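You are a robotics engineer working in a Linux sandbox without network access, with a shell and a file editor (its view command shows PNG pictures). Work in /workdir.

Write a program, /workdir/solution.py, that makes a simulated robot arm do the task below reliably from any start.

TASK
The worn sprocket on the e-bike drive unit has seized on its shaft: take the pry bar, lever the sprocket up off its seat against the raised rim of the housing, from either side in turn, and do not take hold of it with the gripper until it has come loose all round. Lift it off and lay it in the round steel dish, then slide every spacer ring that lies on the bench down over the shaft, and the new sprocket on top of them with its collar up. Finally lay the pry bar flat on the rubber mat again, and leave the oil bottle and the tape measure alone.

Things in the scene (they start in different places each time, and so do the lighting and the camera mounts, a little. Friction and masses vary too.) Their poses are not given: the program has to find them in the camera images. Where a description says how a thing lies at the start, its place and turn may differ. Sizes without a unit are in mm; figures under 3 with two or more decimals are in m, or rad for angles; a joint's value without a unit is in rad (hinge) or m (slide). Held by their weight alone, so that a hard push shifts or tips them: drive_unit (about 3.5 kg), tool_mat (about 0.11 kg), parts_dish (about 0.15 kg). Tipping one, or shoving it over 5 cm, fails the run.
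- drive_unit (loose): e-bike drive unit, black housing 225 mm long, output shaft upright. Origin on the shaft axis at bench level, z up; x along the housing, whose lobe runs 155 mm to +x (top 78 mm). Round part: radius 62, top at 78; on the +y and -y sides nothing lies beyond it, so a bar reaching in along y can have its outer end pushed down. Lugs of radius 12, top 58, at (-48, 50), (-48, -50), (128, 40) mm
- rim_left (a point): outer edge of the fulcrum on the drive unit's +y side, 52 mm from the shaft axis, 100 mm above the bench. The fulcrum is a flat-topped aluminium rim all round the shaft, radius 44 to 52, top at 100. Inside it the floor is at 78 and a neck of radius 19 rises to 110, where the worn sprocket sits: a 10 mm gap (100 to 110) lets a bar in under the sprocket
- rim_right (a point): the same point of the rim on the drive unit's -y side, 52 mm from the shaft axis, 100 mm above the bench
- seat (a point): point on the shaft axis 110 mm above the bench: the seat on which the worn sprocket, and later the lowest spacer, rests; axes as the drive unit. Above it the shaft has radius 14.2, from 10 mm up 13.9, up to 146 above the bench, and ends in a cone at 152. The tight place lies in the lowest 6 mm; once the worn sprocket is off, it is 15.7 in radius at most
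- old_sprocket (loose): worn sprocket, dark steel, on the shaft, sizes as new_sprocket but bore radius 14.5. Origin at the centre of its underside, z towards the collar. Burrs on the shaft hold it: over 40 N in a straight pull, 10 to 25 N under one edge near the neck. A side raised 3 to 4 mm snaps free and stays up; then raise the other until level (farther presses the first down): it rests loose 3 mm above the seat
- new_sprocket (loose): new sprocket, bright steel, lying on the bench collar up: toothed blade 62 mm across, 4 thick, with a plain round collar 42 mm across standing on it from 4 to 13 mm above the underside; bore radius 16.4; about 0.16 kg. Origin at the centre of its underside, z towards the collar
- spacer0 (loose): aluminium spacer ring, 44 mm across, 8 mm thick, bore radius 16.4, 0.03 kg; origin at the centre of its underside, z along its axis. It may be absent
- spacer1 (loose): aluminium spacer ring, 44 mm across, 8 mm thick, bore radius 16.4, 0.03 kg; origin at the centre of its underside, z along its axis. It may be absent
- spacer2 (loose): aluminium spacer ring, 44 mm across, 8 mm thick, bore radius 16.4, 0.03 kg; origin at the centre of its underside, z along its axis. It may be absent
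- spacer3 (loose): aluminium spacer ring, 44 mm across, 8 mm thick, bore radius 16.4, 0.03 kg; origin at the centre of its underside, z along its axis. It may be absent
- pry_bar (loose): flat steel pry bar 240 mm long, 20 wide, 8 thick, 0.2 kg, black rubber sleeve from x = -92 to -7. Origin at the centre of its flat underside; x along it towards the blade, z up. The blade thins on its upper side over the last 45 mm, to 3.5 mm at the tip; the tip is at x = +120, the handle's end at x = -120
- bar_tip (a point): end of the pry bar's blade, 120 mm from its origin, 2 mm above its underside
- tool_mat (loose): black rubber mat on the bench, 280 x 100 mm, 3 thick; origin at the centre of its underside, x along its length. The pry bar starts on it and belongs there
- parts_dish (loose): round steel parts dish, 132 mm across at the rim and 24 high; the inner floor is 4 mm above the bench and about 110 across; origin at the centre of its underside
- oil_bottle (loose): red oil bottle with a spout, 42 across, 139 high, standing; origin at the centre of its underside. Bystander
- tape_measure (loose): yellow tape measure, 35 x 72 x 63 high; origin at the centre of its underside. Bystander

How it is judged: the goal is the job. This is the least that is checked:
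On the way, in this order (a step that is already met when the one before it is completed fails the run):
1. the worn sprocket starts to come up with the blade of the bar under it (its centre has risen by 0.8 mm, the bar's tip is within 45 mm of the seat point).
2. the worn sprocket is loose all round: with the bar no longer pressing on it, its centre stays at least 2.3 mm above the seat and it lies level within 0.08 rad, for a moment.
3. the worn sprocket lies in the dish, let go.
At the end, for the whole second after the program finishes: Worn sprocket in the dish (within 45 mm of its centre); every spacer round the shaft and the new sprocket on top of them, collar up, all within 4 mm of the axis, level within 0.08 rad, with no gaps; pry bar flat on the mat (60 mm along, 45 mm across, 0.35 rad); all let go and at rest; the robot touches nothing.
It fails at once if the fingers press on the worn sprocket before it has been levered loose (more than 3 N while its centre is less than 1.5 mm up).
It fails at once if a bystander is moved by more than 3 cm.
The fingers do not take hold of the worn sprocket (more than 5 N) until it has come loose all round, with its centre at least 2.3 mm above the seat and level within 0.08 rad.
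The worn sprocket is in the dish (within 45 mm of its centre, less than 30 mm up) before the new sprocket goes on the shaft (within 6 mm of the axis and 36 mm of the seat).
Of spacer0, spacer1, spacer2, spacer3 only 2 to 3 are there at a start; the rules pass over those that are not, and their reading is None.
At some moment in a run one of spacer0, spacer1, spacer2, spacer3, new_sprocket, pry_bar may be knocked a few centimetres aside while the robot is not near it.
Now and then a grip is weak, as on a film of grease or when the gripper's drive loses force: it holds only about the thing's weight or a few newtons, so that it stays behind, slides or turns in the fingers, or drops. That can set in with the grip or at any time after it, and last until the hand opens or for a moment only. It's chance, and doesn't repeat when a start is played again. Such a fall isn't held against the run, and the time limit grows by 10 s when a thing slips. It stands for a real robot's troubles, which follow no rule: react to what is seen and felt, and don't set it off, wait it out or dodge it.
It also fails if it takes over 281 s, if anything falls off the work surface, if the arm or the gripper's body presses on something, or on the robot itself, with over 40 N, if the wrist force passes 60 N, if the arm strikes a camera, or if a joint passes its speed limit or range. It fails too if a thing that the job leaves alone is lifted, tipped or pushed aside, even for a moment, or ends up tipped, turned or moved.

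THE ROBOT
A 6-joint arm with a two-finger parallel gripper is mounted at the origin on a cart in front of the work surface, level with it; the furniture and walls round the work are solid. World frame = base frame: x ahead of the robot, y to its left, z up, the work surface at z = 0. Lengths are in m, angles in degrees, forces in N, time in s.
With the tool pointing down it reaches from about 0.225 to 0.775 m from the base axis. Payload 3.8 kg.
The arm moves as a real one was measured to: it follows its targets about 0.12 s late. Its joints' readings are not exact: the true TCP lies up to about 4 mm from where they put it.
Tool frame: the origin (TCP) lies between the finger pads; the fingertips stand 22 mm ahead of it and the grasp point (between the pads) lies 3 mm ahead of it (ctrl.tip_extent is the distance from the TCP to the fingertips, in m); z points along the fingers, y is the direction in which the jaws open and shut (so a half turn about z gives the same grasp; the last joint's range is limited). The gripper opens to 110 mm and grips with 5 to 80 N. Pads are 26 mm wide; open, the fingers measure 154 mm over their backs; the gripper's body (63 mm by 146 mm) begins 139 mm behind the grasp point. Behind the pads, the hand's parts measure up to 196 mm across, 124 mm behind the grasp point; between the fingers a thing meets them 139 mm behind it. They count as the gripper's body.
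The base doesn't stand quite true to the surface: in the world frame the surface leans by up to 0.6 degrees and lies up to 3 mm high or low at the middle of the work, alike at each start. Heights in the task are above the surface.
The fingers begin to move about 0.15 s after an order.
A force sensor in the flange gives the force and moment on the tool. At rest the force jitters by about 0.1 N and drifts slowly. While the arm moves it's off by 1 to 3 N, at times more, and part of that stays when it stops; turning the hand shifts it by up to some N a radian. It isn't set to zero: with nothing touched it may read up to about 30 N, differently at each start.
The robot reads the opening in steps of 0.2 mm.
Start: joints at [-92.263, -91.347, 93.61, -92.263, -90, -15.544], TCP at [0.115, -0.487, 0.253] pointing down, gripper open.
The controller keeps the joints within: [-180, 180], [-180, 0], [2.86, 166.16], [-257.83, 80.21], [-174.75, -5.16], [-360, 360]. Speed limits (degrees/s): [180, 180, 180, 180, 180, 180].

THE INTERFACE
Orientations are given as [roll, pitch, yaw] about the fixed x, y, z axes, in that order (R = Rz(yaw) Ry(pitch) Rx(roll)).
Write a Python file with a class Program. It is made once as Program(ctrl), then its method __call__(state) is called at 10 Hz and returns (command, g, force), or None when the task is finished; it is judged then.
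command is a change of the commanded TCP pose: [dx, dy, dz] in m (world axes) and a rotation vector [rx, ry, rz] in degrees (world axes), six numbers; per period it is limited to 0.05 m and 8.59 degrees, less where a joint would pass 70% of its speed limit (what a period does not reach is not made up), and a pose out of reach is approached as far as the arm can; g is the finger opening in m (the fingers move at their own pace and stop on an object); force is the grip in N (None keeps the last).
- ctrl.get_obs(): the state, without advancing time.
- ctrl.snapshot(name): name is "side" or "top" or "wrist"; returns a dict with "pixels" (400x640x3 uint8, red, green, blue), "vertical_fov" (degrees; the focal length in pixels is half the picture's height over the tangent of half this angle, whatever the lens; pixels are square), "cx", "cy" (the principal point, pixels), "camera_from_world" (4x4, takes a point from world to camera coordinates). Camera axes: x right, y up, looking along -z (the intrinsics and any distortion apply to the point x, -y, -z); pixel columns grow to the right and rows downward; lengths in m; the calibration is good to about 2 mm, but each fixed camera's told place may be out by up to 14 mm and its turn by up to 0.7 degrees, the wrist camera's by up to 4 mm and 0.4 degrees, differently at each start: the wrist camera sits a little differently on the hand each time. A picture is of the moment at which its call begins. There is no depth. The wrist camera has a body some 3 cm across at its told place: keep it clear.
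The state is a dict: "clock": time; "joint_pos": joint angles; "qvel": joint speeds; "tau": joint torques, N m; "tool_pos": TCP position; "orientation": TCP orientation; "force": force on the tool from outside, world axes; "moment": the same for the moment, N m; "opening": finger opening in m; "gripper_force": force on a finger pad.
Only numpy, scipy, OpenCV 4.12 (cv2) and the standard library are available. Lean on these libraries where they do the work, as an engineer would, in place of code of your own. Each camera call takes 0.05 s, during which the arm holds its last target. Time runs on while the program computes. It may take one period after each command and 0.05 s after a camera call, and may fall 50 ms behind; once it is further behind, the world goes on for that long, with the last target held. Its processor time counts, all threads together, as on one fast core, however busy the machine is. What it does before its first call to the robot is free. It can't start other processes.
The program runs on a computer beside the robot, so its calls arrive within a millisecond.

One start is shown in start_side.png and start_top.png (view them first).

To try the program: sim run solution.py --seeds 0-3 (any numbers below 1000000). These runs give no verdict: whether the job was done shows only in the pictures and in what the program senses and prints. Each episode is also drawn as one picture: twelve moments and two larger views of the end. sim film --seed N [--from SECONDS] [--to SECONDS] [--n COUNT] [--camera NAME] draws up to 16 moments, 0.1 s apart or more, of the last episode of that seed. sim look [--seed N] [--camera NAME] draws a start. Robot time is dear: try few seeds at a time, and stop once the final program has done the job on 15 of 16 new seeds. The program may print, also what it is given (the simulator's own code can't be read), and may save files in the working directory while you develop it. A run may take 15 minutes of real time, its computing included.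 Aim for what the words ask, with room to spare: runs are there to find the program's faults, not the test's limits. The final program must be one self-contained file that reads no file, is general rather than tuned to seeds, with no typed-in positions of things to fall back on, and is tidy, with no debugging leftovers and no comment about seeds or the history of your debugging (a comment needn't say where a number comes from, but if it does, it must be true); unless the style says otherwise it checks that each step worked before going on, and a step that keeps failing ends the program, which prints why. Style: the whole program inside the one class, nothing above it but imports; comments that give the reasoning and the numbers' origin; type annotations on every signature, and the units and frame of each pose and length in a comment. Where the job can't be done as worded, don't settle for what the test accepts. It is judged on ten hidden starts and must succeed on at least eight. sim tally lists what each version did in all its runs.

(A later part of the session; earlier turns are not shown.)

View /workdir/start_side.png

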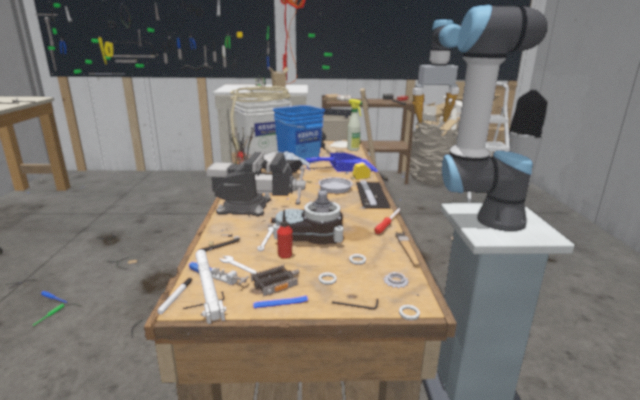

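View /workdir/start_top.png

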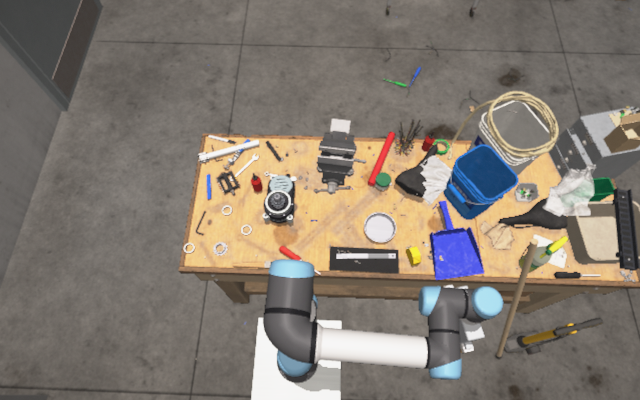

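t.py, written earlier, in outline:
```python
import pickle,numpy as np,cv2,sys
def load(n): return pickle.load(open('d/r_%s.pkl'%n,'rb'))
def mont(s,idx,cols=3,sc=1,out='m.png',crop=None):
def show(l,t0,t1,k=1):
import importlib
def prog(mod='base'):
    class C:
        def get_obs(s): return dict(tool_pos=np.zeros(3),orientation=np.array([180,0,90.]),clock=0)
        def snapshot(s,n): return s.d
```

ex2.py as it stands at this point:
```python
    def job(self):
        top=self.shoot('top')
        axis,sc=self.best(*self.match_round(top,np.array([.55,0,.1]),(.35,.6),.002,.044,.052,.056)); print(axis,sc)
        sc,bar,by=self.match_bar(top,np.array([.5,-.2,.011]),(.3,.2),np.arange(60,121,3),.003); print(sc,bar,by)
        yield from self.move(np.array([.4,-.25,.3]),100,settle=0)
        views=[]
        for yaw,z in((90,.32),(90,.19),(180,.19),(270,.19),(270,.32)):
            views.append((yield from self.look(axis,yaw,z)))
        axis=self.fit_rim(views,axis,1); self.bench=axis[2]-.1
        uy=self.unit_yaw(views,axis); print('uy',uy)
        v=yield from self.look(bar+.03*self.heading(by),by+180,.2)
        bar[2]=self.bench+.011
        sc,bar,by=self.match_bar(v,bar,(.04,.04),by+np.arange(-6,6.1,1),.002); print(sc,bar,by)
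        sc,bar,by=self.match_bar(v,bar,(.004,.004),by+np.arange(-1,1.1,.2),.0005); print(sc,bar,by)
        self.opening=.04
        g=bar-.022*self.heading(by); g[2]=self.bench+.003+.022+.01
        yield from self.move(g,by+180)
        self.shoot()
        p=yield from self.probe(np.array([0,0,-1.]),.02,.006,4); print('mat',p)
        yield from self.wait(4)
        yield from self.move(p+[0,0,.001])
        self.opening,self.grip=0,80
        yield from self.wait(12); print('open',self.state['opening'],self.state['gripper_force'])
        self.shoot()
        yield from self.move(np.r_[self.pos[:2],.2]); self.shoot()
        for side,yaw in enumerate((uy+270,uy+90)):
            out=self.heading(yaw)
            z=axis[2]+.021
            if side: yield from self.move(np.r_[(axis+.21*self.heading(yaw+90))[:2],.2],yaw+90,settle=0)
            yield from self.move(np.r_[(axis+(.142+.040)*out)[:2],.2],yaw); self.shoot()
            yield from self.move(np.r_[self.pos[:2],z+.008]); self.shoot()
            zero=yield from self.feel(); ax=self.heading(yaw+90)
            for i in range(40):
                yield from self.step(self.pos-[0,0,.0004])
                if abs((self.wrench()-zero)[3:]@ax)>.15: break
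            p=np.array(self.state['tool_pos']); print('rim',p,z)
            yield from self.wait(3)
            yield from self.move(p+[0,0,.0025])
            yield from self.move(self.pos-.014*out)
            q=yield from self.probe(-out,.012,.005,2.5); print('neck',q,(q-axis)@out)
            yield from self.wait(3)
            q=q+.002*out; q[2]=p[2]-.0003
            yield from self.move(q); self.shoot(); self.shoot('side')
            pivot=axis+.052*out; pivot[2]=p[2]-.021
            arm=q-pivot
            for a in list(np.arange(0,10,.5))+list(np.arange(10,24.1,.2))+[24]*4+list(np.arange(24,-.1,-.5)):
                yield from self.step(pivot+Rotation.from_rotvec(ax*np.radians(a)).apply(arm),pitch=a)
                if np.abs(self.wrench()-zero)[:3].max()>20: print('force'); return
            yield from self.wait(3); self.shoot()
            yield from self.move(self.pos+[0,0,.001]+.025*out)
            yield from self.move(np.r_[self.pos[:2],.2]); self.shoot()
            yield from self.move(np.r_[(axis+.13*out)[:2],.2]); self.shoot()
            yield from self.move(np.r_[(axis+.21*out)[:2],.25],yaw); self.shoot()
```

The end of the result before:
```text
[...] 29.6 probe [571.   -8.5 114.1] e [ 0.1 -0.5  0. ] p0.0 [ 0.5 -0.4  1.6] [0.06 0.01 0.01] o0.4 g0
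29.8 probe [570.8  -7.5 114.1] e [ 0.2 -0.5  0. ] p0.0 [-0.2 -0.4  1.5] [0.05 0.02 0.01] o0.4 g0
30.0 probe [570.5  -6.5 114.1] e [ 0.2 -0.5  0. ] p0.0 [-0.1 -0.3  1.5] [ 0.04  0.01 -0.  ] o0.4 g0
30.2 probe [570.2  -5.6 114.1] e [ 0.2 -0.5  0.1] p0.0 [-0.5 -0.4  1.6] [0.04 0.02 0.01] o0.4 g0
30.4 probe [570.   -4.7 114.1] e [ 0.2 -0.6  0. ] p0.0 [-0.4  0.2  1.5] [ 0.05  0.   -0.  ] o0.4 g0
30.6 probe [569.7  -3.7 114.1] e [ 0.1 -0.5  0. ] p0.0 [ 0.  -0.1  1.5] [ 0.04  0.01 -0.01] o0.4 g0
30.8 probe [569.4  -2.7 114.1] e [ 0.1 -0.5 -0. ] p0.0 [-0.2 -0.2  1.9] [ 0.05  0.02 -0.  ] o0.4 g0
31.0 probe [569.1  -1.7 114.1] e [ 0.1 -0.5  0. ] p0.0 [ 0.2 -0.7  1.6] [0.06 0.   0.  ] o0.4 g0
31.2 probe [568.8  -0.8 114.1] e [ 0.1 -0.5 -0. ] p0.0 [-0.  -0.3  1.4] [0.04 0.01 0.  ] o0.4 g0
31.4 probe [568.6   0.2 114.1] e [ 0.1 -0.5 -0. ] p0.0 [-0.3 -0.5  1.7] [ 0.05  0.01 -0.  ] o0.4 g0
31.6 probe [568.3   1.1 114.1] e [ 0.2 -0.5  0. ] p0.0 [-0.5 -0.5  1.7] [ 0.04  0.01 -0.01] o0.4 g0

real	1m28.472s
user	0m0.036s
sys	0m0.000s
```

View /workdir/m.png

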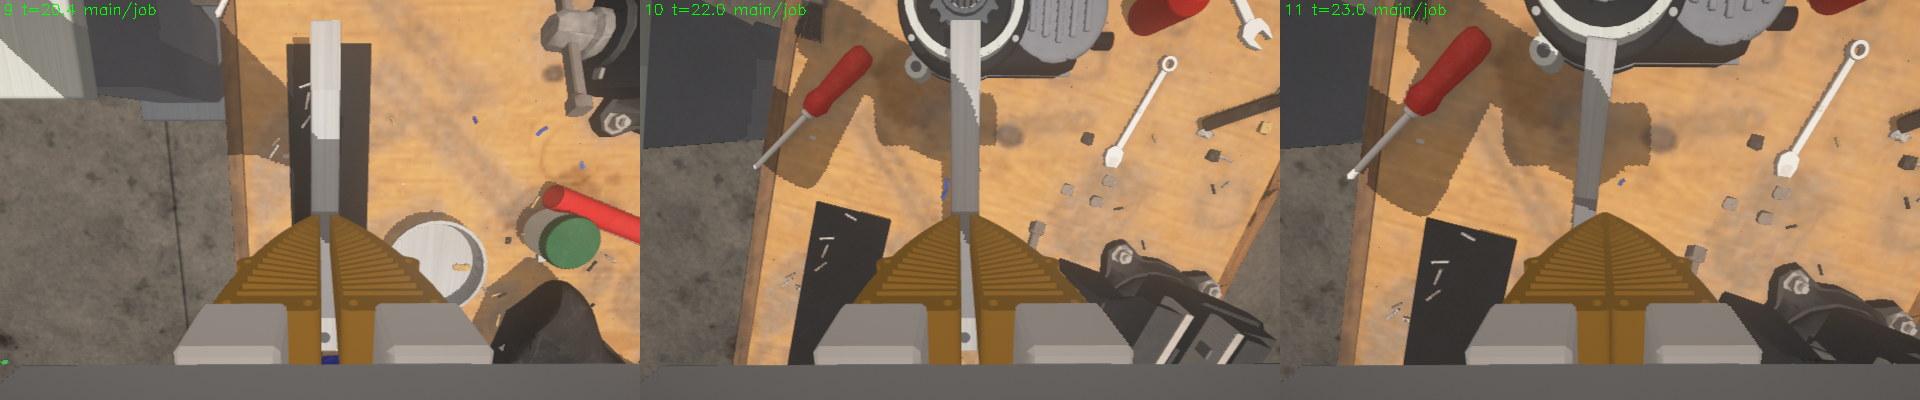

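```bash
cd /workdir; python3 -c "
from t import *
l,s=load('01423'); mont(s,[7,8,9,10],4,4,crop=(270,170,390,370)); show(l,17.7,23,1)"; sim film --seed 1 --from 18 --to 24 --n 8 --camera side
```

View /workdir/m.png

```text
17.8 move/wait [ 441.7 -263.1   26.6] e [ 0. -0. -0.] p0.0 [0. 0. 0.] [0. 0. 0.] o40.1 g0
17.9 move/wait [ 441.7 -263.1   26.6] e [-0.  0. -0.] p0.0 [-0.2 -0.   0.3] [-0.01  0.   -0.01] o40.1 g0
18.0 wait [ 441.7 -263.1   26.6] e [-0. -0.  0.] p0.0 [-0.   0.1 -0. ] [-0.   -0.   -0.01] o40.1 g0
18.1 wait [ 441.7 -263.1   26.6] e [-0.  0.  0.] p0.0 [ 0.1 -0.3  0.3] [-0.01 -0.   -0.  ] o31.0 g0
18.2 wait [ 441.6 -263.1   26.6] e [-0.  0.  0.] p0.0 [-0.4 -0.   0.6] [ 0.01  0.14 -0.  ] o16.3 g80
18.3 wait [ 441.6 -263.1   26.6] e [-0.1 -0.   0. ] p0.0 [-0.4 -0.1  0.4] [ 0.01  0.14 -0.  ] o16.3 g80
18.4 wait [ 441.6 -263.1   26.6] e [-0.  0.  0.] p0.0 [-0.2 -0.   0.2] [ 0.02  0.14 -0.02] o16.3 g80
18.5 wait [ 441.6 -263.1   26.6] e [-0. -0. -0.] p0.0 [-0.5  0.1  0.5] [ 0.01  0.14 -0.  ] o16.3 g80
18.6 wait [ 441.6 -263.1   26.7] e [-0.  0.  0.] p0.0 [-0.5  0.1  0.5] [ 0.02  0.14 -0.  ] o16.3 g80
18.7 wait [ 441.6 -263.1   26.6] e [-0.  0.  0.] p0.0 [-0.1  0.1  0.3] [ 0.03  0.14 -0.02] o16.3 g80
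18.8 wait [ 441.6 -263.1   26.6] e [-0. -0. -0.] p0.0 [-0.5 -0.1  0.4] [ 0.02  0.13 -0.01] o16.3 g80
18.9 wait [ 441.6 -263.1   26.6] e [-0.1 -0.   0. ] p0.0 [-0.4  0.   0.3] [ 0.02  0.14 -0.01] o16.3 g80
19.0 wait [ 441.6 -263.1   26.7] e [-0. -0.  0.] p0.0 [-0.2  0.2  0.4] [ 0.02  0.13 -0.  ] o16.3 g80
19.1 wait [ 441.6 -263.1   26.6] e [-0.  0. -0.] p0.0 [-0.2 -0.2  0.2] [-0.02  0.05 -0.01] o17.1 g16
19.2 move [ 441.5 -263.    27.3] e [-0.1  0.1 -3.6] p0.0 [ 0.5 -0.2 -1.9] [-0.05 -0.05 -0.  ] o17.3 g15
19.3 move [ 441.4 -262.9   31.8] e [ -0.2   0.2 -11.4] p0.0 [ 0.1 -0.1 -3.5] [ 0.01 -0.01  0.01] o14.4 g53
19.4 move [ 441.4 -262.9   43.1] e [ -0.3   0.2 -19.3] p0.0 [ 0.3 -0.9 -3.1] [-0.05  0.    0.  ] o7.6 g80
19.5 move [ 441.6 -263.1   61.1] e [ -0.1   0.1 -25.5] p0.0 [-0.2 -1.4 -3.1] [-0.04 -0.   -0.01] o7.2 g80
19.6 move [ 441.8 -263.2   84.2] e [  0.1  -0.1 -29.1] p0.0 [-1.4 -1.4 -1.8] [-0.04 -0.01 -0.  ] o7.2 g80
19.7 move [ 441.9 -263.4  110.2] e [  0.3  -0.3 -29.9] p0.0 [-0.  -1.5 -2. ] [-0.04 -0.01  0.03] o7.2 g80
19.8 move [ 442.  -263.5  136.5] e [  0.4  -0.4 -27.8] p0.0 [ 0.6 -1.1 -1.8] [-0.06 -0.01  0.01] o7.2 g80
19.9 move [ 442.  -263.5  160.4] e [  0.3  -0.4 -23. ] p0.0 [ 0.2 -0.6 -1.1] [-0.05 -0.02  0.01] o7.2 g80
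20.0 move [ 442.  -263.4  179.8] e [  0.3  -0.3 -15.9] p0.0 [-0.7 -0.  -0.9] [-0.04 -0.01  0.01] o7.2 g80
20.1 move [ 441.9 -263.3  192.7] e [ 0.2 -0.2 -7.3] p0.0 [-0.2 -0.  -0.2] [-0.05 -0.01 -0.01] o7.2 g80
20.2 move/wait [ 441.8 -263.2  198.4] e [ 0.1 -0.1 -1.6] p0.0 [-0.2 -0.5 -1.4] [-0.03 -0.    0.  ] o7.2 g80
20.3 move/wait [ 441.7 -263.1  199.6] e [-0.  -0.  -0.4] p0.0 [ 0.2 -0.2 -2.3] [-0.03 -0.    0.01] o7.2 g80
20.4 move/wait [ 441.6 -263.1  199.8] e [-0.   0.  -0.2] p0.0 [ 0.4 -0.3 -2.4] [-0.04 -0.02 -0.  ] o7.2 g80
20.6 move [ 442.  -262.3  199.8] e [-2.  -3.3 -0.2] p0.0 [-0.1 -1.7 -2. ] [-0.14  0.04  0.01] o7.2 g80
20.7 move [ 444.5 -257.9  199.8] e [ -6.1 -10.9  -0.2] p0.0 [-1.1 -2.2 -1.1] [-0.27  0.1   0.  ] o7.2 g80
20.8 move [ 450.8 -246.8  199.8] e [-10.4 -18.9  -0.2] p0.0 [-0.9 -1.4 -0.9] [-0.27  0.1   0.  ] o7.2 g80
20.9 move [ 461.  -228.8  199.8] e [-14.1 -25.8  -0.2] p0.0 [-1.5 -3.9 -1.9] [-0.23  0.09  0.  ] o7.2 g80
21.0 move [ 474.4 -205.1  199.9] e [-16.8 -31.   -0.1] p0.0 [-0.6 -1.4 -2.4] [-0.18  0.07  0.  ] o7.2 g80
21.1 move [ 490.1 -177.1  199.9] e [-18.3 -34.1  -0.1] p0.0 [-0.6 -2.1 -1.9] [-0.13  0.04  0.01] o7.2 g80
21.2 move [ 507.  -146.8  199.9] e [-18.7 -34.9  -0.1] p0.0 [-1.2 -0.6 -3.1] [-0.06  0.01  0.  ] o7.2 g80
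21.3 move [ 524.  -116.2  200. ] e [-17.8 -33.3  -0. ] p0.0 [ 0.2 -0.2 -2. ] [-0.   -0.03 -0.01] o7.2 g80
21.4 move [539.9 -87.4 200. ] e [-15.7 -29.4  -0. ] p0.0 [-1.2 -0.8 -1.8] [ 0.07 -0.05 -0.02] o7.2 g80
21.5 move [553.6 -62.4 199.9] e [-12.6 -23.4  -0.1] p0.0 [-0.7 -0.5 -2.7] [ 0.12 -0.08 -0.02] o7.2 g80
21.6 move [564.2 -42.8 199.9] e [ -8.7 -15.8  -0.1] p0.0 [-0.8 -0.7 -1.9] [ 0.16 -0.11 -0.01] o7.2 g80
21.7 move [571.1 -30.1 199.8] e [-4.1 -7.2 -0.2] p0.0 [-0.5  0.2 -1.2] [ 0.21 -0.11 -0.02] o7.2 g80
21.8 move/wait [574.2 -24.4 199.8] e [-1.  -1.5 -0.2] p0.0 [ 0.  -0.  -1.8] [ 0.12 -0.07 -0.01] o7.2 g80
21.9 move/wait [574.9 -23.  199.8] e [-0.3 -0.2 -0.2] p0.0 [-1.3 -1.2 -1.6] [-0.02 -0.01 -0.02] o7.2 g80
22.0 move/wait [575.  -22.9 199.8] e [-0.1  0.  -0.2] p0.0 [-1.4 -1.4 -1.6] [-0.04  0.01 -0.02] o7.2 g80
22.1 move [575.1 -22.9 199.3] e [-0.  -0.   2.9] p0.0 [-1.1 -1.  -1.5] [-0.04  0.   -0.03] o7.2 g80
22.2 move [575.3 -22.9 195.5] e [0.1 0.  9.2] p0.0 [-0.3 -1.1 -0.1] [-0.05 -0.02 -0.01] o7.2 g80
22.3 move [575.3 -22.9 186.3] e [ 0.2 -0.1 14.6] p0.0 [-1.4 -1.2 -0.1] [-0.04 -0.   -0.02] o7.2 g80
22.4 move [575.3 -22.9 172.7] e [ 0.1 -0.1 17.3] p0.0 [-0.1 -1.6 -0.5] [-0.05 -0.01 -0.02] o7.2 g80
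22.5 move [575.2 -22.9 157.3] e [ 0.1 -0.  16.4] p0.0 [-0.7 -0.9 -1.6] [-0.05  0.   -0.02] o7.2 g80
22.6 move [575.  -22.9 143. ] e [-0.1 -0.  12.3] p0.0 [-1.5 -2.1 -1.3] [-0.04  0.01 -0.02] o7.2 g80
22.7 move [574.9 -22.8 132.9] e [-0.3  0.1  5.8] p0.0 [-0.8 -1.8 -2.6] [-0.05  0.02 -0.01] o7.2 g80
22.8 move/wait [574.9 -22.8 128.3] e [-0.2  0.   1.1] p0.0 [-0.8 -0.9 -1.5] [-0.03  0.   -0.01] o7.2 g80
22.9 move/wait [575.1 -22.8 127.2] e [-0.1  0.   0.1] p0.0 [-0.2 -0.6  0.6] [-0.05 -0.09 -0.03] o3.2 g0
picture: /workdir/pics/part_0_1.png
```

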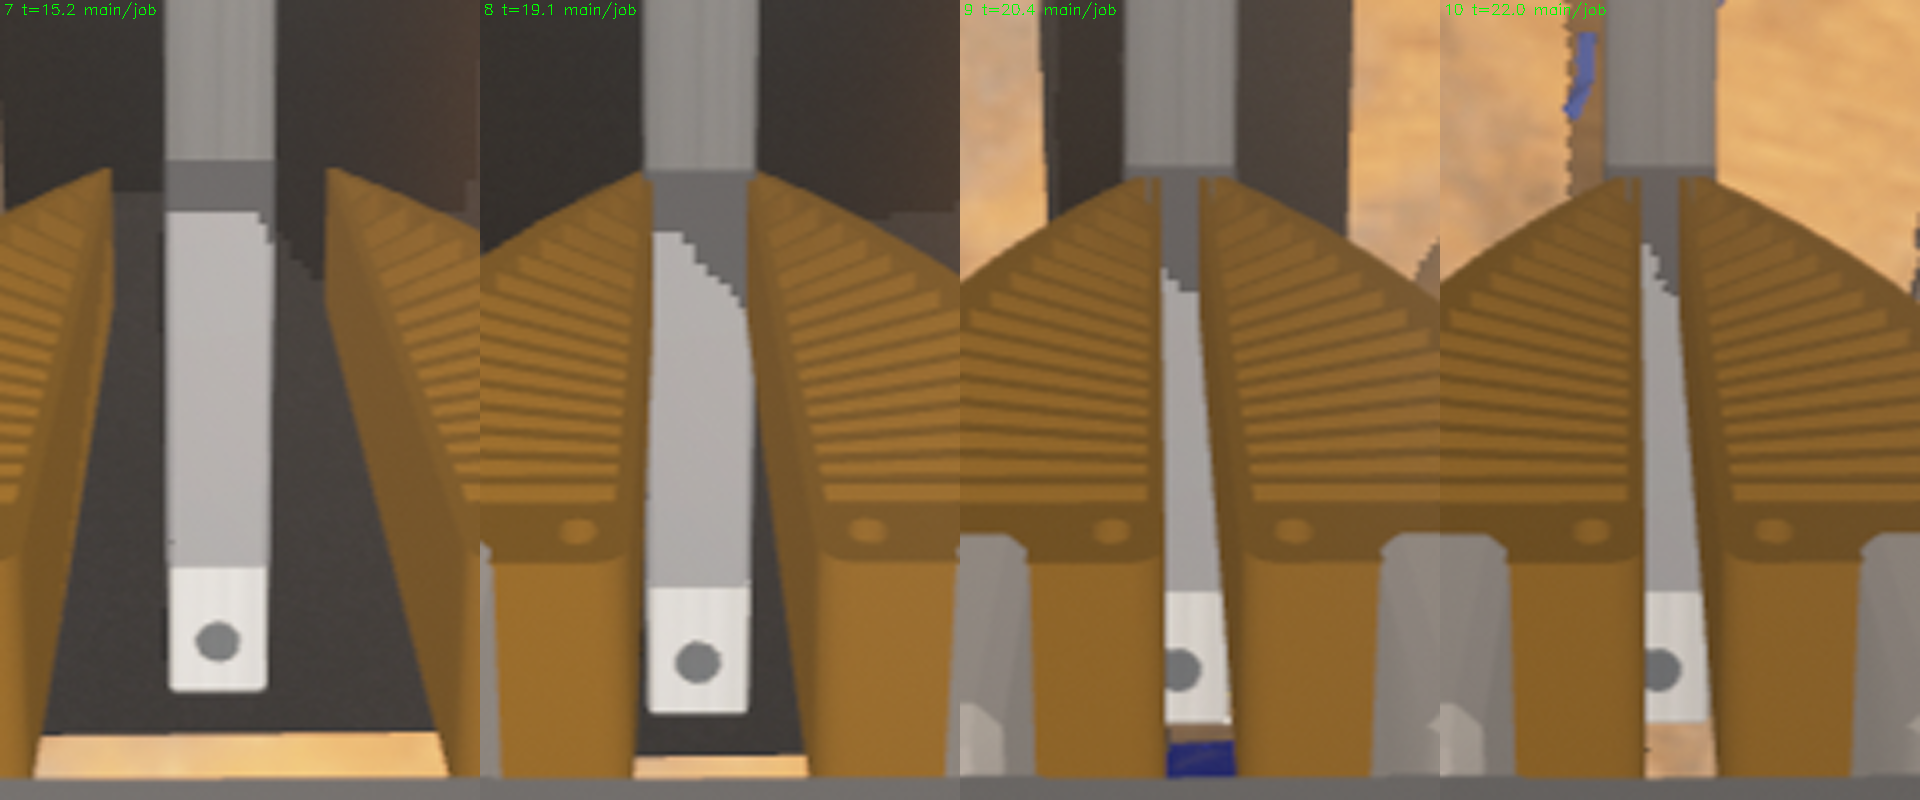

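```bash
cd /workdir; python3 - <<'E'
s=open('ex2.py').read()
a=s.index("        yield from self.move(p+[0,0,.001])"); b=s.index("        yield from self.move(np.r_[self.pos[:2],.2]); self.shoot()\n        for side")
s=s[:a]+'''        for k in range(4):
            yield from self.move(p+[0,0,.0005])
            self.opening,self.grip=0,60
            yield from self.wait(6); yield from self.move(p+[0,0,.01],settle=8); print('open',self.state['opening'],self.state['gripper_force'])
            if self.state['gripper_force']>55 and self.state['opening']>.015: break
            self.opening=.04; yield from self.wait(6)
'''+s[b:]
open('ex2.py','w').write(s)
E
cat base.py ex2.py harness.py > dev.py; sim run dev.py --seeds 1;  python3 -c "
from t import *
l,s=load('01423'); mont(s,range(8,len(s))); show(l,24,48,2)"
```

View /workdir/m.png

```text
seed 1: ran (82.25 s, 0.1 s of it while the program computed)
  peaks (forces smoothed over 0.04 s; joint_speed as a share of its limit): {'wrist_N': 12.69, 'joint_speed': 0.53}
  printed:
    log d/r_01423.pkl
    [0.512 0.168 0.1  ] 0.7305124998092651
    0.9464260935783386 [ 0.428 -0.221  0.011] 90
    rim [524.9994 152.0817  98.1164  -0.9756  -0.9405  -0.1987  -1.1638   0.9136   0.1901] [90, 85, 87, 80, 85] 0.20251483302778078
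    uy 16.0
    0.9071411490440369 [ 0.442  -0.241   0.0091] 90.0
    0.8990821242332458 [ 0.4415 -0.241   0.0091] 90.2
    mat [ 0.4417 -0.2631  0.0256]
    open 0.016720000000000002 59.99929502606392
    rim [ 0.5751 -0.0229  0.118 ] 0.11911642545444125
    neck [ 0.5693 -0.0027  0.1205] 0.16099475836897725
    rim [0.4749 0.327  0.1161] 0.11911642545444125
    neck [0.4805 0.3074 0.1186] 0.1616154494700918
seed 1 drawn, picture: /workdir/pics/film_5_1.png
1 run
24.1  [575.  -22.8 126.6] e [-0.1  0.   0.3] p0.0 [0. 0. 0.] [0. 0. 0.] o16.7 g60
24.2  [575.1 -22.8 125.8] e [-0.1  0.   0.3] p0.0 [0.1 0.1 0.5] [-0.  0.  0.] o16.7 g60
24.4  [575.1 -22.9 125. ] e [-0.1  0.   0.3] p0.0 [-0.2  0.2  0.3] [ 0.   -0.   -0.01] o16.7 g60
24.6  [575.  -22.8 124.2] e [-0.1  0.   0.3] p0.0 [ 0.2  0.5 -0.1] [-0.01 -0.01  0.02] o16.7 g60
24.9  [575.1 -22.8 123.4] e [-0.1  0.   0.3] p0.0 [ 0.5 -0.2  0.4] [-0.    0.    0.01] o16.7 g60
25.1  [575.  -22.8 122.6] e [-0.1  0.   0.3] p0.0 [ 0.2 -0.   0.1] [-0.01 -0.01  0.  ] o16.7 g60
25.2  [575.1 -22.9 121.8] e [-0.1  0.   0.3] p0.0 [0.5 0.3 0.8] [0.   0.02 0.01] o16.7 g60
25.4  [575.1 -22.8 121.1] e [-0.1  0.   0.3] p0.0 [ 0.4 -0.1  1. ] [0.03 0.03 0.01] o16.7 g60
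25.6  [575.1 -22.8 120.3] e [-0.1  0.   0.4] p0.0 [ 0.4 -0.1  1.1] [0.04 0.05 0.03] o16.7 g60
25.9  [575.1 -22.9 119.5] e [-0.  -0.   0.4] p0.0 [0.8 0.1 1.6] [0.07 0.05 0.03] o16.7 g60
26.1  [575.1 -22.9 118.8] e [-0.  -0.   0.5] p0.0 [ 0.9 -0.5  2.1] [0.1  0.08 0.04] o16.7 g60
26.2  [575.1 -22.9 118. ] e [-0.   0.   0.4] p0.0 [ 0.5 -0.4  2. ] [0.12 0.11 0.03] o16.7 g60
26.4 wait [575.1 -22.9 117.6] e [-0. -0.  0.] p0.0 [ 0.2 -0.7  2.4] [0.13 0.1  0.05] o16.7 g60
26.6 move [575.2 -22.9 117.7] e [ 0.  -0.  -0.6] p0.0 [ 0.4 -0.7  2.6] [0.13 0.07 0.02] o16.7 g60
26.9 move [575.1 -22.8 119.5] e [-0.  0. -1.] p0.0 [ 0.  -0.3  1.8] [0.12 0.06 0.02] o16.7 g60
27.1 move/wait [575.1 -22.8 120.4] e [-0.   0.  -0.1] p0.0 [ 0.2 -0.2  1. ] [ 0.07  0.   -0.  ] o16.7 g60
27.2 move [575.  -22.5 120.4] e [ 0.4 -1.6 -0.1] p0.0 [ 0.2 -0.5  0.8] [0.01 0.   0.01] o16.7 g60
27.4 move [573.3 -16.5 120.4] e [ 1.4 -5.2 -0.1] p0.0 [ 0.5 -0.4  0.2] [0.05 0.01 0.01] o16.7 g60
27.6 move/wait [571.4 -10.1 120.4] e [ 0.2 -0.7 -0.1] p0.0 [ 0.2 -0.2  0.9] [0.11 0.03 0.  ] o16.7 g60
27.9 move/wait [571.2  -9.4 120.4] e [-0.  -0.  -0.1] p0.0 [ 0.3 -0.1  1.5] [ 0.05  0.01 -0.  ] o16.7 g60
28.1 probe/feel/wait [571.2  -9.4 120.4] e [-0.  -0.  -0.1] p0.0 [ 0.7 -0.3  1.5] [0.03 0.01 0.02] o16.7 g60
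28.2 probe [571.2  -9.3 120.4] e [ 0.1 -0.4 -0. ] p0.0 [ 0.3 -0.6  1.3] [0.04 0.02 0.01] o16.7 g60
28.4 probe [571.   -8.5 120.4] e [ 0.1 -0.5 -0. ] p0.0 [ 0.5 -0.8  1.4] [0.05 0.02 0.01] o16.7 g60
28.6 probe [570.7  -7.5 120.4] e [ 0.1 -0.5 -0. ] p0.0 [ 0.1 -0.9  1.2] [0.05 0.02 0.01] o16.7 g60
28.9 probe [570.4  -6.6 120.4] e [ 0.1 -0.6 -0.1] p0.0 [ 0.4 -0.6  0.8] [0.06 0.01 0.02] o16.7 g60
29.1 probe [570.1  -5.7 120.4] e [ 0.1 -0.6 -0. ] p0.0 [ 0.9 -0.2  0.8] [0.05 0.01 0.01] o16.7 g60
29.2 probe [569.9  -4.6 120.4] e [ 0.1 -0.5 -0. ] p0.0 [ 0.5 -0.1  1. ] [0.06 0.02 0.01] o16.7 g60
29.4 probe [569.6  -3.7 120.4] e [ 0.1 -0.5 -0. ] p0.0 [ 0.4 -0.4  1.1] [ 0.06  0.01 -0.01] o16.7 g60
29.6 probe [569.4  -2.9 120.5] e [ 0.2 -0.7  0. ] p0.0 [ 0.9 -2.4  1.3] [-0.62 -0.15  0.02] o16.7 g60
29.9 wait [569.3  -2.6 120.6] e [ 0.2 -0.9  0.2] p0.0 [ 1.9 -6.   1.1] [-1.8  -0.45  0.04] o16.7 g60
30.1 wait [569.2  -2.6 120.6] e [ 0.2 -0.8  0.2] p0.0 [ 1.7 -6.5  1.2] [-1.89 -0.48  0.03] o16.7 g60
30.2 move [569.4  -3.  119.8] e [-0.2  0.9  1.5] p0.0 [ 0.6 -1.3  2.1] [-0.38 -0.1   0.02] o16.7 g60
30.4 move/wait [569.8  -4.2 117.9] e [-0.1  0.4  0.3] p0.0 [0.6 1.2 2.7] [0.51 0.15 0.01] o16.7 g60
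30.6 move/wait [569.9  -4.5 117.7] e [0.  0.1 0.1] p0.0 [0.5 1.4 3.4] [0.56 0.2  0.02] o16.7 g60
30.9  [569.8  -4.5 117.6] e [-0.1  0.3  0.9] p0.5 [0.2 1.1 3.1] [0.5  0.21 0.04] o16.7 g60
31.1  [570.   -4.8 115.9] e [-0.   0.4  1.1] p1.5 [-0.3  1.1  3. ] [ 0.5   0.17 -0.  ] o16.7 g60
31.4  [570.   -5.1 113.9] e [-0.   0.3  1.1] p2.5 [-0.1  0.3  3.6] [0.49 0.15 0.01] o16.7 g60
31.6  [570.1  -5.3 112. ] e [-0.   0.3  1.1] p3.5 [-0.2  0.2  3.6] [0.42 0.14 0.  ] o16.7 g60
31.8  [570.2  -5.6 110. ] e [-0.   0.3  1.2] p4.5 [-0.2 -0.   3.3] [0.28 0.09 0.01] o16.7 g60
31.9  [570.2  -5.8 108.1] e [-0.   0.2  1.1] p5.5 [-0.   0.6  3.4] [0.25 0.08 0.02] o16.7 g60
32.1  [570.3  -6.  106.1] e [-0.   0.2  1.2] p6.5 [-0.1 -0.2  3.5] [0.19 0.06 0.01] o16.7 g60
32.4  [570.4  -6.1 104.2] e [0.  0.2 1.2] p7.5 [-0.3 -0.   4. ] [0.1  0.03 0.01] o16.7 g60
32.5  [570.4  -6.2 102.2] e [0.  0.1 1.2] p8.5 [-0.2 -0.5  3.8] [0.05 0.02 0.  ] o16.7 g60
32.8  [570.4  -6.3 100.2] e [0.  0.1 1.1] p9.5 [-0.3 -1.   4.4] [-0.02  0.01  0.02] o16.7 g60
33.0  [570.4  -6.4  98.4] e [0.  0.  0.7] p10.2 [ 0.1 -0.6  4.4] [-0.09 -0.01  0.01] o16.7 g60
33.1  [570.4  -6.4  97.4] e [0.  0.1 0.5] p10.6 [-0.1 -0.8  4. ] [-0.11 -0.    0.01] o16.7 g60
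33.4  [570.4  -6.4  96.6] e [0.  0.1 0.5] p11.0 [ 0.1 -0.9  3.8] [-0.11 -0.01  0.01] o16.7 g60
33.5  [570.4  -6.4  95.8] e [0.  0.1 0.5] p11.4 [-0.1 -0.4  4.1] [-0.1   0.01  0.02] o16.7 g60
33.8  [570.4  -6.3  95.1] e [0.  0.1 0.5] p11.8 [ 0.1 -0.7  3.8] [-0.11  0.01  0.03] o16.7 g60
34.0  [570.4  -6.3  94.3] e [0.  0.1 0.5] p12.2 [ 0.1 -1.1  4.1] [-0.14  0.    0.03] o16.7 g60
34.1  [570.4  -6.3  93.5] e [0.1 0.1 0.5] p12.6 [ 0.5 -0.8  3.9] [-0.15 -0.    0.02] o16.7 g60
34.4  [570.4  -6.3  92.7] e [0.  0.1 0.5] p13.0 [ 0.6 -1.5  4.4] [-0.16 -0.01  0.02] o16.7 g60
34.5  [570.4  -6.3  91.9] e [0.1 0.1 0.5] p13.4 [ 0.2 -0.9  4.7] [-0.19 -0.01  0.01] o16.7 g60
34.8  [570.4  -6.2  91.1] e [0.  0.1 0.5] p13.8 [ 0.2 -1.2  4.3] [-0.19 -0.01  0.03] o16.7 g60
35.0  [570.3  -6.2  90.4] e [0.  0.1 0.5] p14.2 [ 0.5 -1.4  4.6] [-0.17 -0.    0.03] o16.7 g60
35.1  [570.3  -6.1  89.5] e [0.  0.1 0.5] p14.6 [ 0.5 -1.   5. ] [-0.22 -0.01  0.04] o16.7 g60
35.4  [570.3  -6.1  88.8] e [0.  0.1 0.6] p15.0 [ 0.3 -1.1  4.8] [-0.2  -0.    0.04] o16.7 g60
35.5  [570.3  -6.   88. ] e [0.  0.1 0.6] p15.4 [-0.1 -1.1  5. ] [-0.2   0.01  0.05] o16.7 g60
35.8  [570.3  -6.   87.2] e [0.1 0.1 0.6] p15.8 [ 0.1 -1.1  5.4] [-0.22  0.01  0.06] o16.7 g60
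36.0  [570.3  -5.9  86.5] e [0.1 0.  0.6] p16.2 [-0.1 -1.1  5.9] [-0.21  0.03  0.05] o16.7 g60
36.1  [570.3  -5.8  85.7] e [0.1 0.  0.6] p16.6 [-0.  -1.2  5.2] [-0.25  0.01  0.05] o16.7 g60
36.4  [570.3  -5.8  84.9] e [ 0.1 -0.   0.6] p17.0 [ 0.1 -1.3  5.6] [-0.28 -0.01  0.05] o16.7 g60
36.5  [570.2  -5.7  84.1] e [0.1 0.  0.6] p17.4 [ 0.4 -1.5  4.7] [-0.38 -0.07  0.03] o16.7 g60
36.8  [570.2  -5.6  83.3] e [ 0.1 -0.   0.6] p17.8 [ 0.6 -1.8  5.5] [-0.39 -0.07  0.03] o16.7 g60
37.0  [570.2  -5.5  82.6] e [ 0.1 -0.   0.6] p18.2 [ 0.6 -2.2  5.6] [-0.39 -0.06  0.04] o16.7 g60
37.1  [570.2  -5.4  81.8] e [ 0.1 -0.   0.6] p18.6 [ 0.9 -2.   5.3] [-0.51 -0.09  0.04] o16.7 g60
37.4  [570.1  -5.3  80.9] e [ 0.1 -0.1  0.5] p19.0 [ 1.1 -1.8  4.2] [-0.61 -0.16  0.01] o16.7 g60
37.5  [570.1  -5.2  80.2] e [ 0.1 -0.1  0.5] p19.4 [ 0.9 -1.8  4.4] [-0.59 -0.15  0.02] o16.7 g60
37.8  [570.   -5.1  79.4] e [ 0.1 -0.   0.5] p19.8 [ 0.9 -2.   4.3] [-0.6  -0.15  0.03] o16.7 g60
38.0  [570.   -5.   78.6] e [ 0.1 -0.1  0.5] p20.2 [ 0.5 -1.6  4.9] [-0.64 -0.15  0.02] o16.7 g60
38.1  [570.   -4.9  77.8] e [ 0.1 -0.1  0.5] p20.6 [ 1.  -1.6  4.6] [-0.7  -0.18  0.02] o16.7 g60
38.4  [569.9  -4.7  77. ] e [ 0.1 -0.   0.5] p21.0 [ 1.6 -2.5  4.4] [-0.7  -0.18  0.02] o16.7 g60
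38.5  [569.9  -4.6  76.2] e [ 0.1 -0.1  0.5] p21.4 [ 1.3 -2.1  4.1] [-0.75 -0.19  0.03] o16.7 g60
38.8  [569.8  -4.5  75.5] e [ 0.1 -0.1  0.5] p21.8 [ 1.3 -2.2  4.9] [-0.75 -0.19  0.01] o16.7 g60
39.0  [569.8  -4.4  74.7] e [ 0.1 -0.1  0.5] p22.2 [ 1.  -2.3  4.8] [-0.8  -0.2   0.02] o16.7 g60
39.1  [569.8  -4.2  73.9] e [ 0.1 -0.1  0.5] p22.6 [ 1.  -2.2  4.9] [-0.84 -0.21  0.02] o16.7 g60
39.4  [569.7  -4.   73.1] e [ 0.1 -0.1  0.5] p23.0 [ 0.9 -2.1  4.3] [-0.84 -0.23  0.  ] o16.7 g60
39.5  [569.6  -3.9  72.4] e [ 0.  -0.1  0.5] p23.4 [ 0.8 -2.2  4.9] [-0.85 -0.21  0.01] o16.7 g60
39.8  [569.6  -3.7  71.6] e [ 0.1 -0.1  0.5] p23.8 [ 0.8 -2.2  4.2] [-0.87 -0.23  0.02] o16.7 g60
40.0  [569.6  -3.6  70.9] e [ 0.  -0.1  0.1] p24.0 [ 0.7 -2.9  4.1] [-0.92 -0.23 -0.01] o16.7 g60
40.1  [569.6  -3.5  70.8] e [ 0.  -0.   0.1] p24.0 [ 0.8 -2.8  4.3] [-0.96 -0.26 -0.01] o16.7 g60
40.4  [569.6  -3.6  70.8] e [ 0.1 -0.1  0.1] p24.0 [ 0.7 -2.9  4.2] [-0.98 -0.26 -0.  ] o16.7 g60
40.5  [569.6  -3.7  71.6] e [-0.   0.2 -1. ] p23.0 [ 1.  -2.7  3.9] [-0.91 -0.25  0.01] o16.7 g60
40.8  [569.7  -4.1  73.6] e [-0.   0.2 -1. ] p22.0 [ 0.8 -2.6  3.5] [-0.96 -0.25  0.03] o16.7 g60
41.0  [569.8  -4.5  75.5] e [-0.   0.1 -1. ] p21.0 [ 1.  -3.3  4.1] [-0.96 -0.25  0.02] o16.7 g60
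41.1  [570.   -4.9  77.4] e [ 0.   0.1 -1. ] p20.0 [ 1.1 -2.8  3.7] [-0.96 -0.24  0.03] o16.7 g60
41.4  [570.1  -5.3  79.4] e [ 0.  0. -1.] p19.0 [ 0.9 -2.3  4.1] [-0.95 -0.24  0.03] o16.7 g60
41.5  [570.1  -5.5  81.3] e [ 0.  0. -1.] p18.0 [ 0.6 -2.5  3.9] [-0.95 -0.24  0.03] o16.7 g60
41.8  [570.2  -5.8  83.3] e [ 0.  0. -1.] p17.0 [ 0.7 -3.   3.9] [-0.93 -0.22  0.03] o16.7 g60
42.0  [570.3  -6.   85.2] e [ 0. -0. -1.] p16.0 [ 0.8 -2.5  3.4] [-0.85 -0.21  0.03] o16.7 g60
42.1  [570.3  -6.2  87.2] e [ 0.1 -0.  -1. ] p15.0 [ 0.8 -2.3  3.8] [-0.81 -0.19  0.03] o16.7 g60
42.4  [570.4  -6.3  89.2] e [ 0.  -0.1 -1. ] p14.0 [ 0.9 -2.2  3.6] [-0.75 -0.18  0.02] o16.7 g60
42.5  [570.4  -6.5  91.1] e [ 0.  -0.1 -1. ] p13.0 [ 1.  -1.9  3. ] [-0.7  -0.17  0.02] o16.7 g60
42.8  [570.4  -6.5  93.1] e [ 0.1 -0.1 -1. ] p12.0 [ 0.5 -2.5  3. ] [-0.65 -0.15  0.02] o16.7 g60
43.0  [570.4  -6.6  95.1] e [ 0.1 -0.1 -1. ] p11.0 [ 0.5 -1.9  3.2] [-0.58 -0.12  0.02] o16.7 g60
43.1  [570.4  -6.6  97. ] e [ 0.1 -0.1 -1. ] p10.0 [ 0.  -1.7  3.5] [-0.51 -0.11  0.02] o16.7 g60
43.4  [570.4  -6.5  99. ] e [ 0.1 -0.1 -1. ] p9.0 [ 0.4 -1.9  3.2] [-0.45 -0.1   0.03] o16.7 g60
43.5  [570.4  -6.5 101. ] e [ 0.1 -0.1 -1. ] p8.0 [ 0.5 -1.6  2.8] [-0.41 -0.09  0.04] o16.7 g60
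43.8  [570.4  -6.4 103. ] e [ 0.1 -0.2 -1. ] p7.0 [ 0.6 -2.1  2.9] [-0.34 -0.07  0.03] o16.7 g60
44.0  [570.4  -6.3 104.9] e [ 0.1 -0.2 -1. ] p6.0 [ 0.8 -2.   3.3] [-0.29 -0.05  0.02] o16.7 g60
44.1  [570.3  -6.1 106.9] e [ 0.1 -0.2 -1. ] p5.0 [ 0.6 -1.2  3.2] [-0.24 -0.04  0.02] o16.7 g60
44.4  [570.3  -5.9 108.9] e [ 0.1 -0.2 -1. ] p4.0 [ 0.2 -1.2  2.7] [-0.2  -0.03  0.02] o16.7 g60
44.5  [570.2  -5.8 110.8] e [ 0.1 -0.2 -1. ] p3.0 [ 0.8 -1.5  2.6] [-0.12 -0.01  0.02] o16.7 g60
44.8  [570.1  -5.4 112.8] e [ 0.1 -0.2 -1. ] p2.0 [ 0.3 -1.1  2.2] [-0.06  0.01  0.01] o16.7 g60
45.0  [570.1  -5.2 114.8] e [ 0.1 -0.2 -1. ] p1.0 [ 0.6 -1.4  3. ] [-0.03  0.02  0.01] o16.7 g60
45.1  [570.   -4.8 116.7] e [ 0.1 -0.2 -1. ] p0.0 [ 0.  -1.1  3. ] [0.04 0.03 0.01] o16.7 g60
45.4 wait [569.9  -4.6 117.7] e [ 0.1 -0.   0.1] p0.0 [ 0.5 -0.6  3.3] [0.11 0.05 0.02] o16.7 g60
45.6 move [570.   -4.9 117.8] e [-0.5  2.   0. ] p0.0 [0.2 0.7 2.9] [0.58 0.17 0.  ] o16.7 g60
45.8 move [572.2 -12.5 118.1] e [-2.2  7.8 -0.3] p0.0 [-0.1  0.8  2.1] [0.51 0.16 0.01] o16.7 g60
46.0 move [575.7 -24.9 118.5] e [-1.1  3.8 -0.2] p0.0 [-0.1 -0.3  2. ] [ 0.28  0.08 -0.  ] o16.7 g60
46.2 move/wait [576.6 -28.4 118.6] e [-0.1  0.2 -0. ] p0.0 [-0.3  0.3  1.4] [ 0.36  0.08 -0.01] o16.7 g60
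46.4 move [576.6 -28.5 119.3] e [-0.1  0.1 -3.4] p0.0 [-0.   0.8  0.6] [ 0.3   0.02 -0.02] o16.7 g60
46.6 move [576.5 -28.6 133.6] e [ -0.3   0.1 -16.7] p0.0 [-0.8 -0.1 -0.9] [ 0.    0.01 -0.  ] o16.7 g60
46.8 move [576.8 -28.7 166. ] e [  0.1  -0.  -18.7] p0.0 [ 0.5 -0.8 -0.1] [-0.01 -0.02  0.  ] o16.7 g60
47.0 move [577.  -28.7 193.2] e [ 0.2 -0.1 -6.8] p0.0 [0.1 0.3 1.4] [-0.   -0.01  0.01] o16.7 g60
47.2 move/wait [576.7 -28.7 199.6] e [-0.  -0.  -0.4] p0.0 [-0.1 -0.2 -0.2] [ 0.    0.01 -0.  ] o16.7 g60
47.5 move [576.5 -28.  199.8] e [ 0.8 -3.1 -0.2] p0.0 [-0.1 -0.7  0.1] [-0.1  -0.03  0.01] o16.7 g60
47.6 move [572.7 -14.9 199.7] e [  3.9 -14.2  -0.3] p0.0 [ 0.4 -1.1  0.6] [-0.14 -0.06  0.01] o16.7 g60
47.9 move [565.4  11.1 199.9] e [  3.5 -12.3  -0.1] p0.0 [0.1 0.3 0.8] [ 0.08  0.03 -0.  ] o16.7 g60
```

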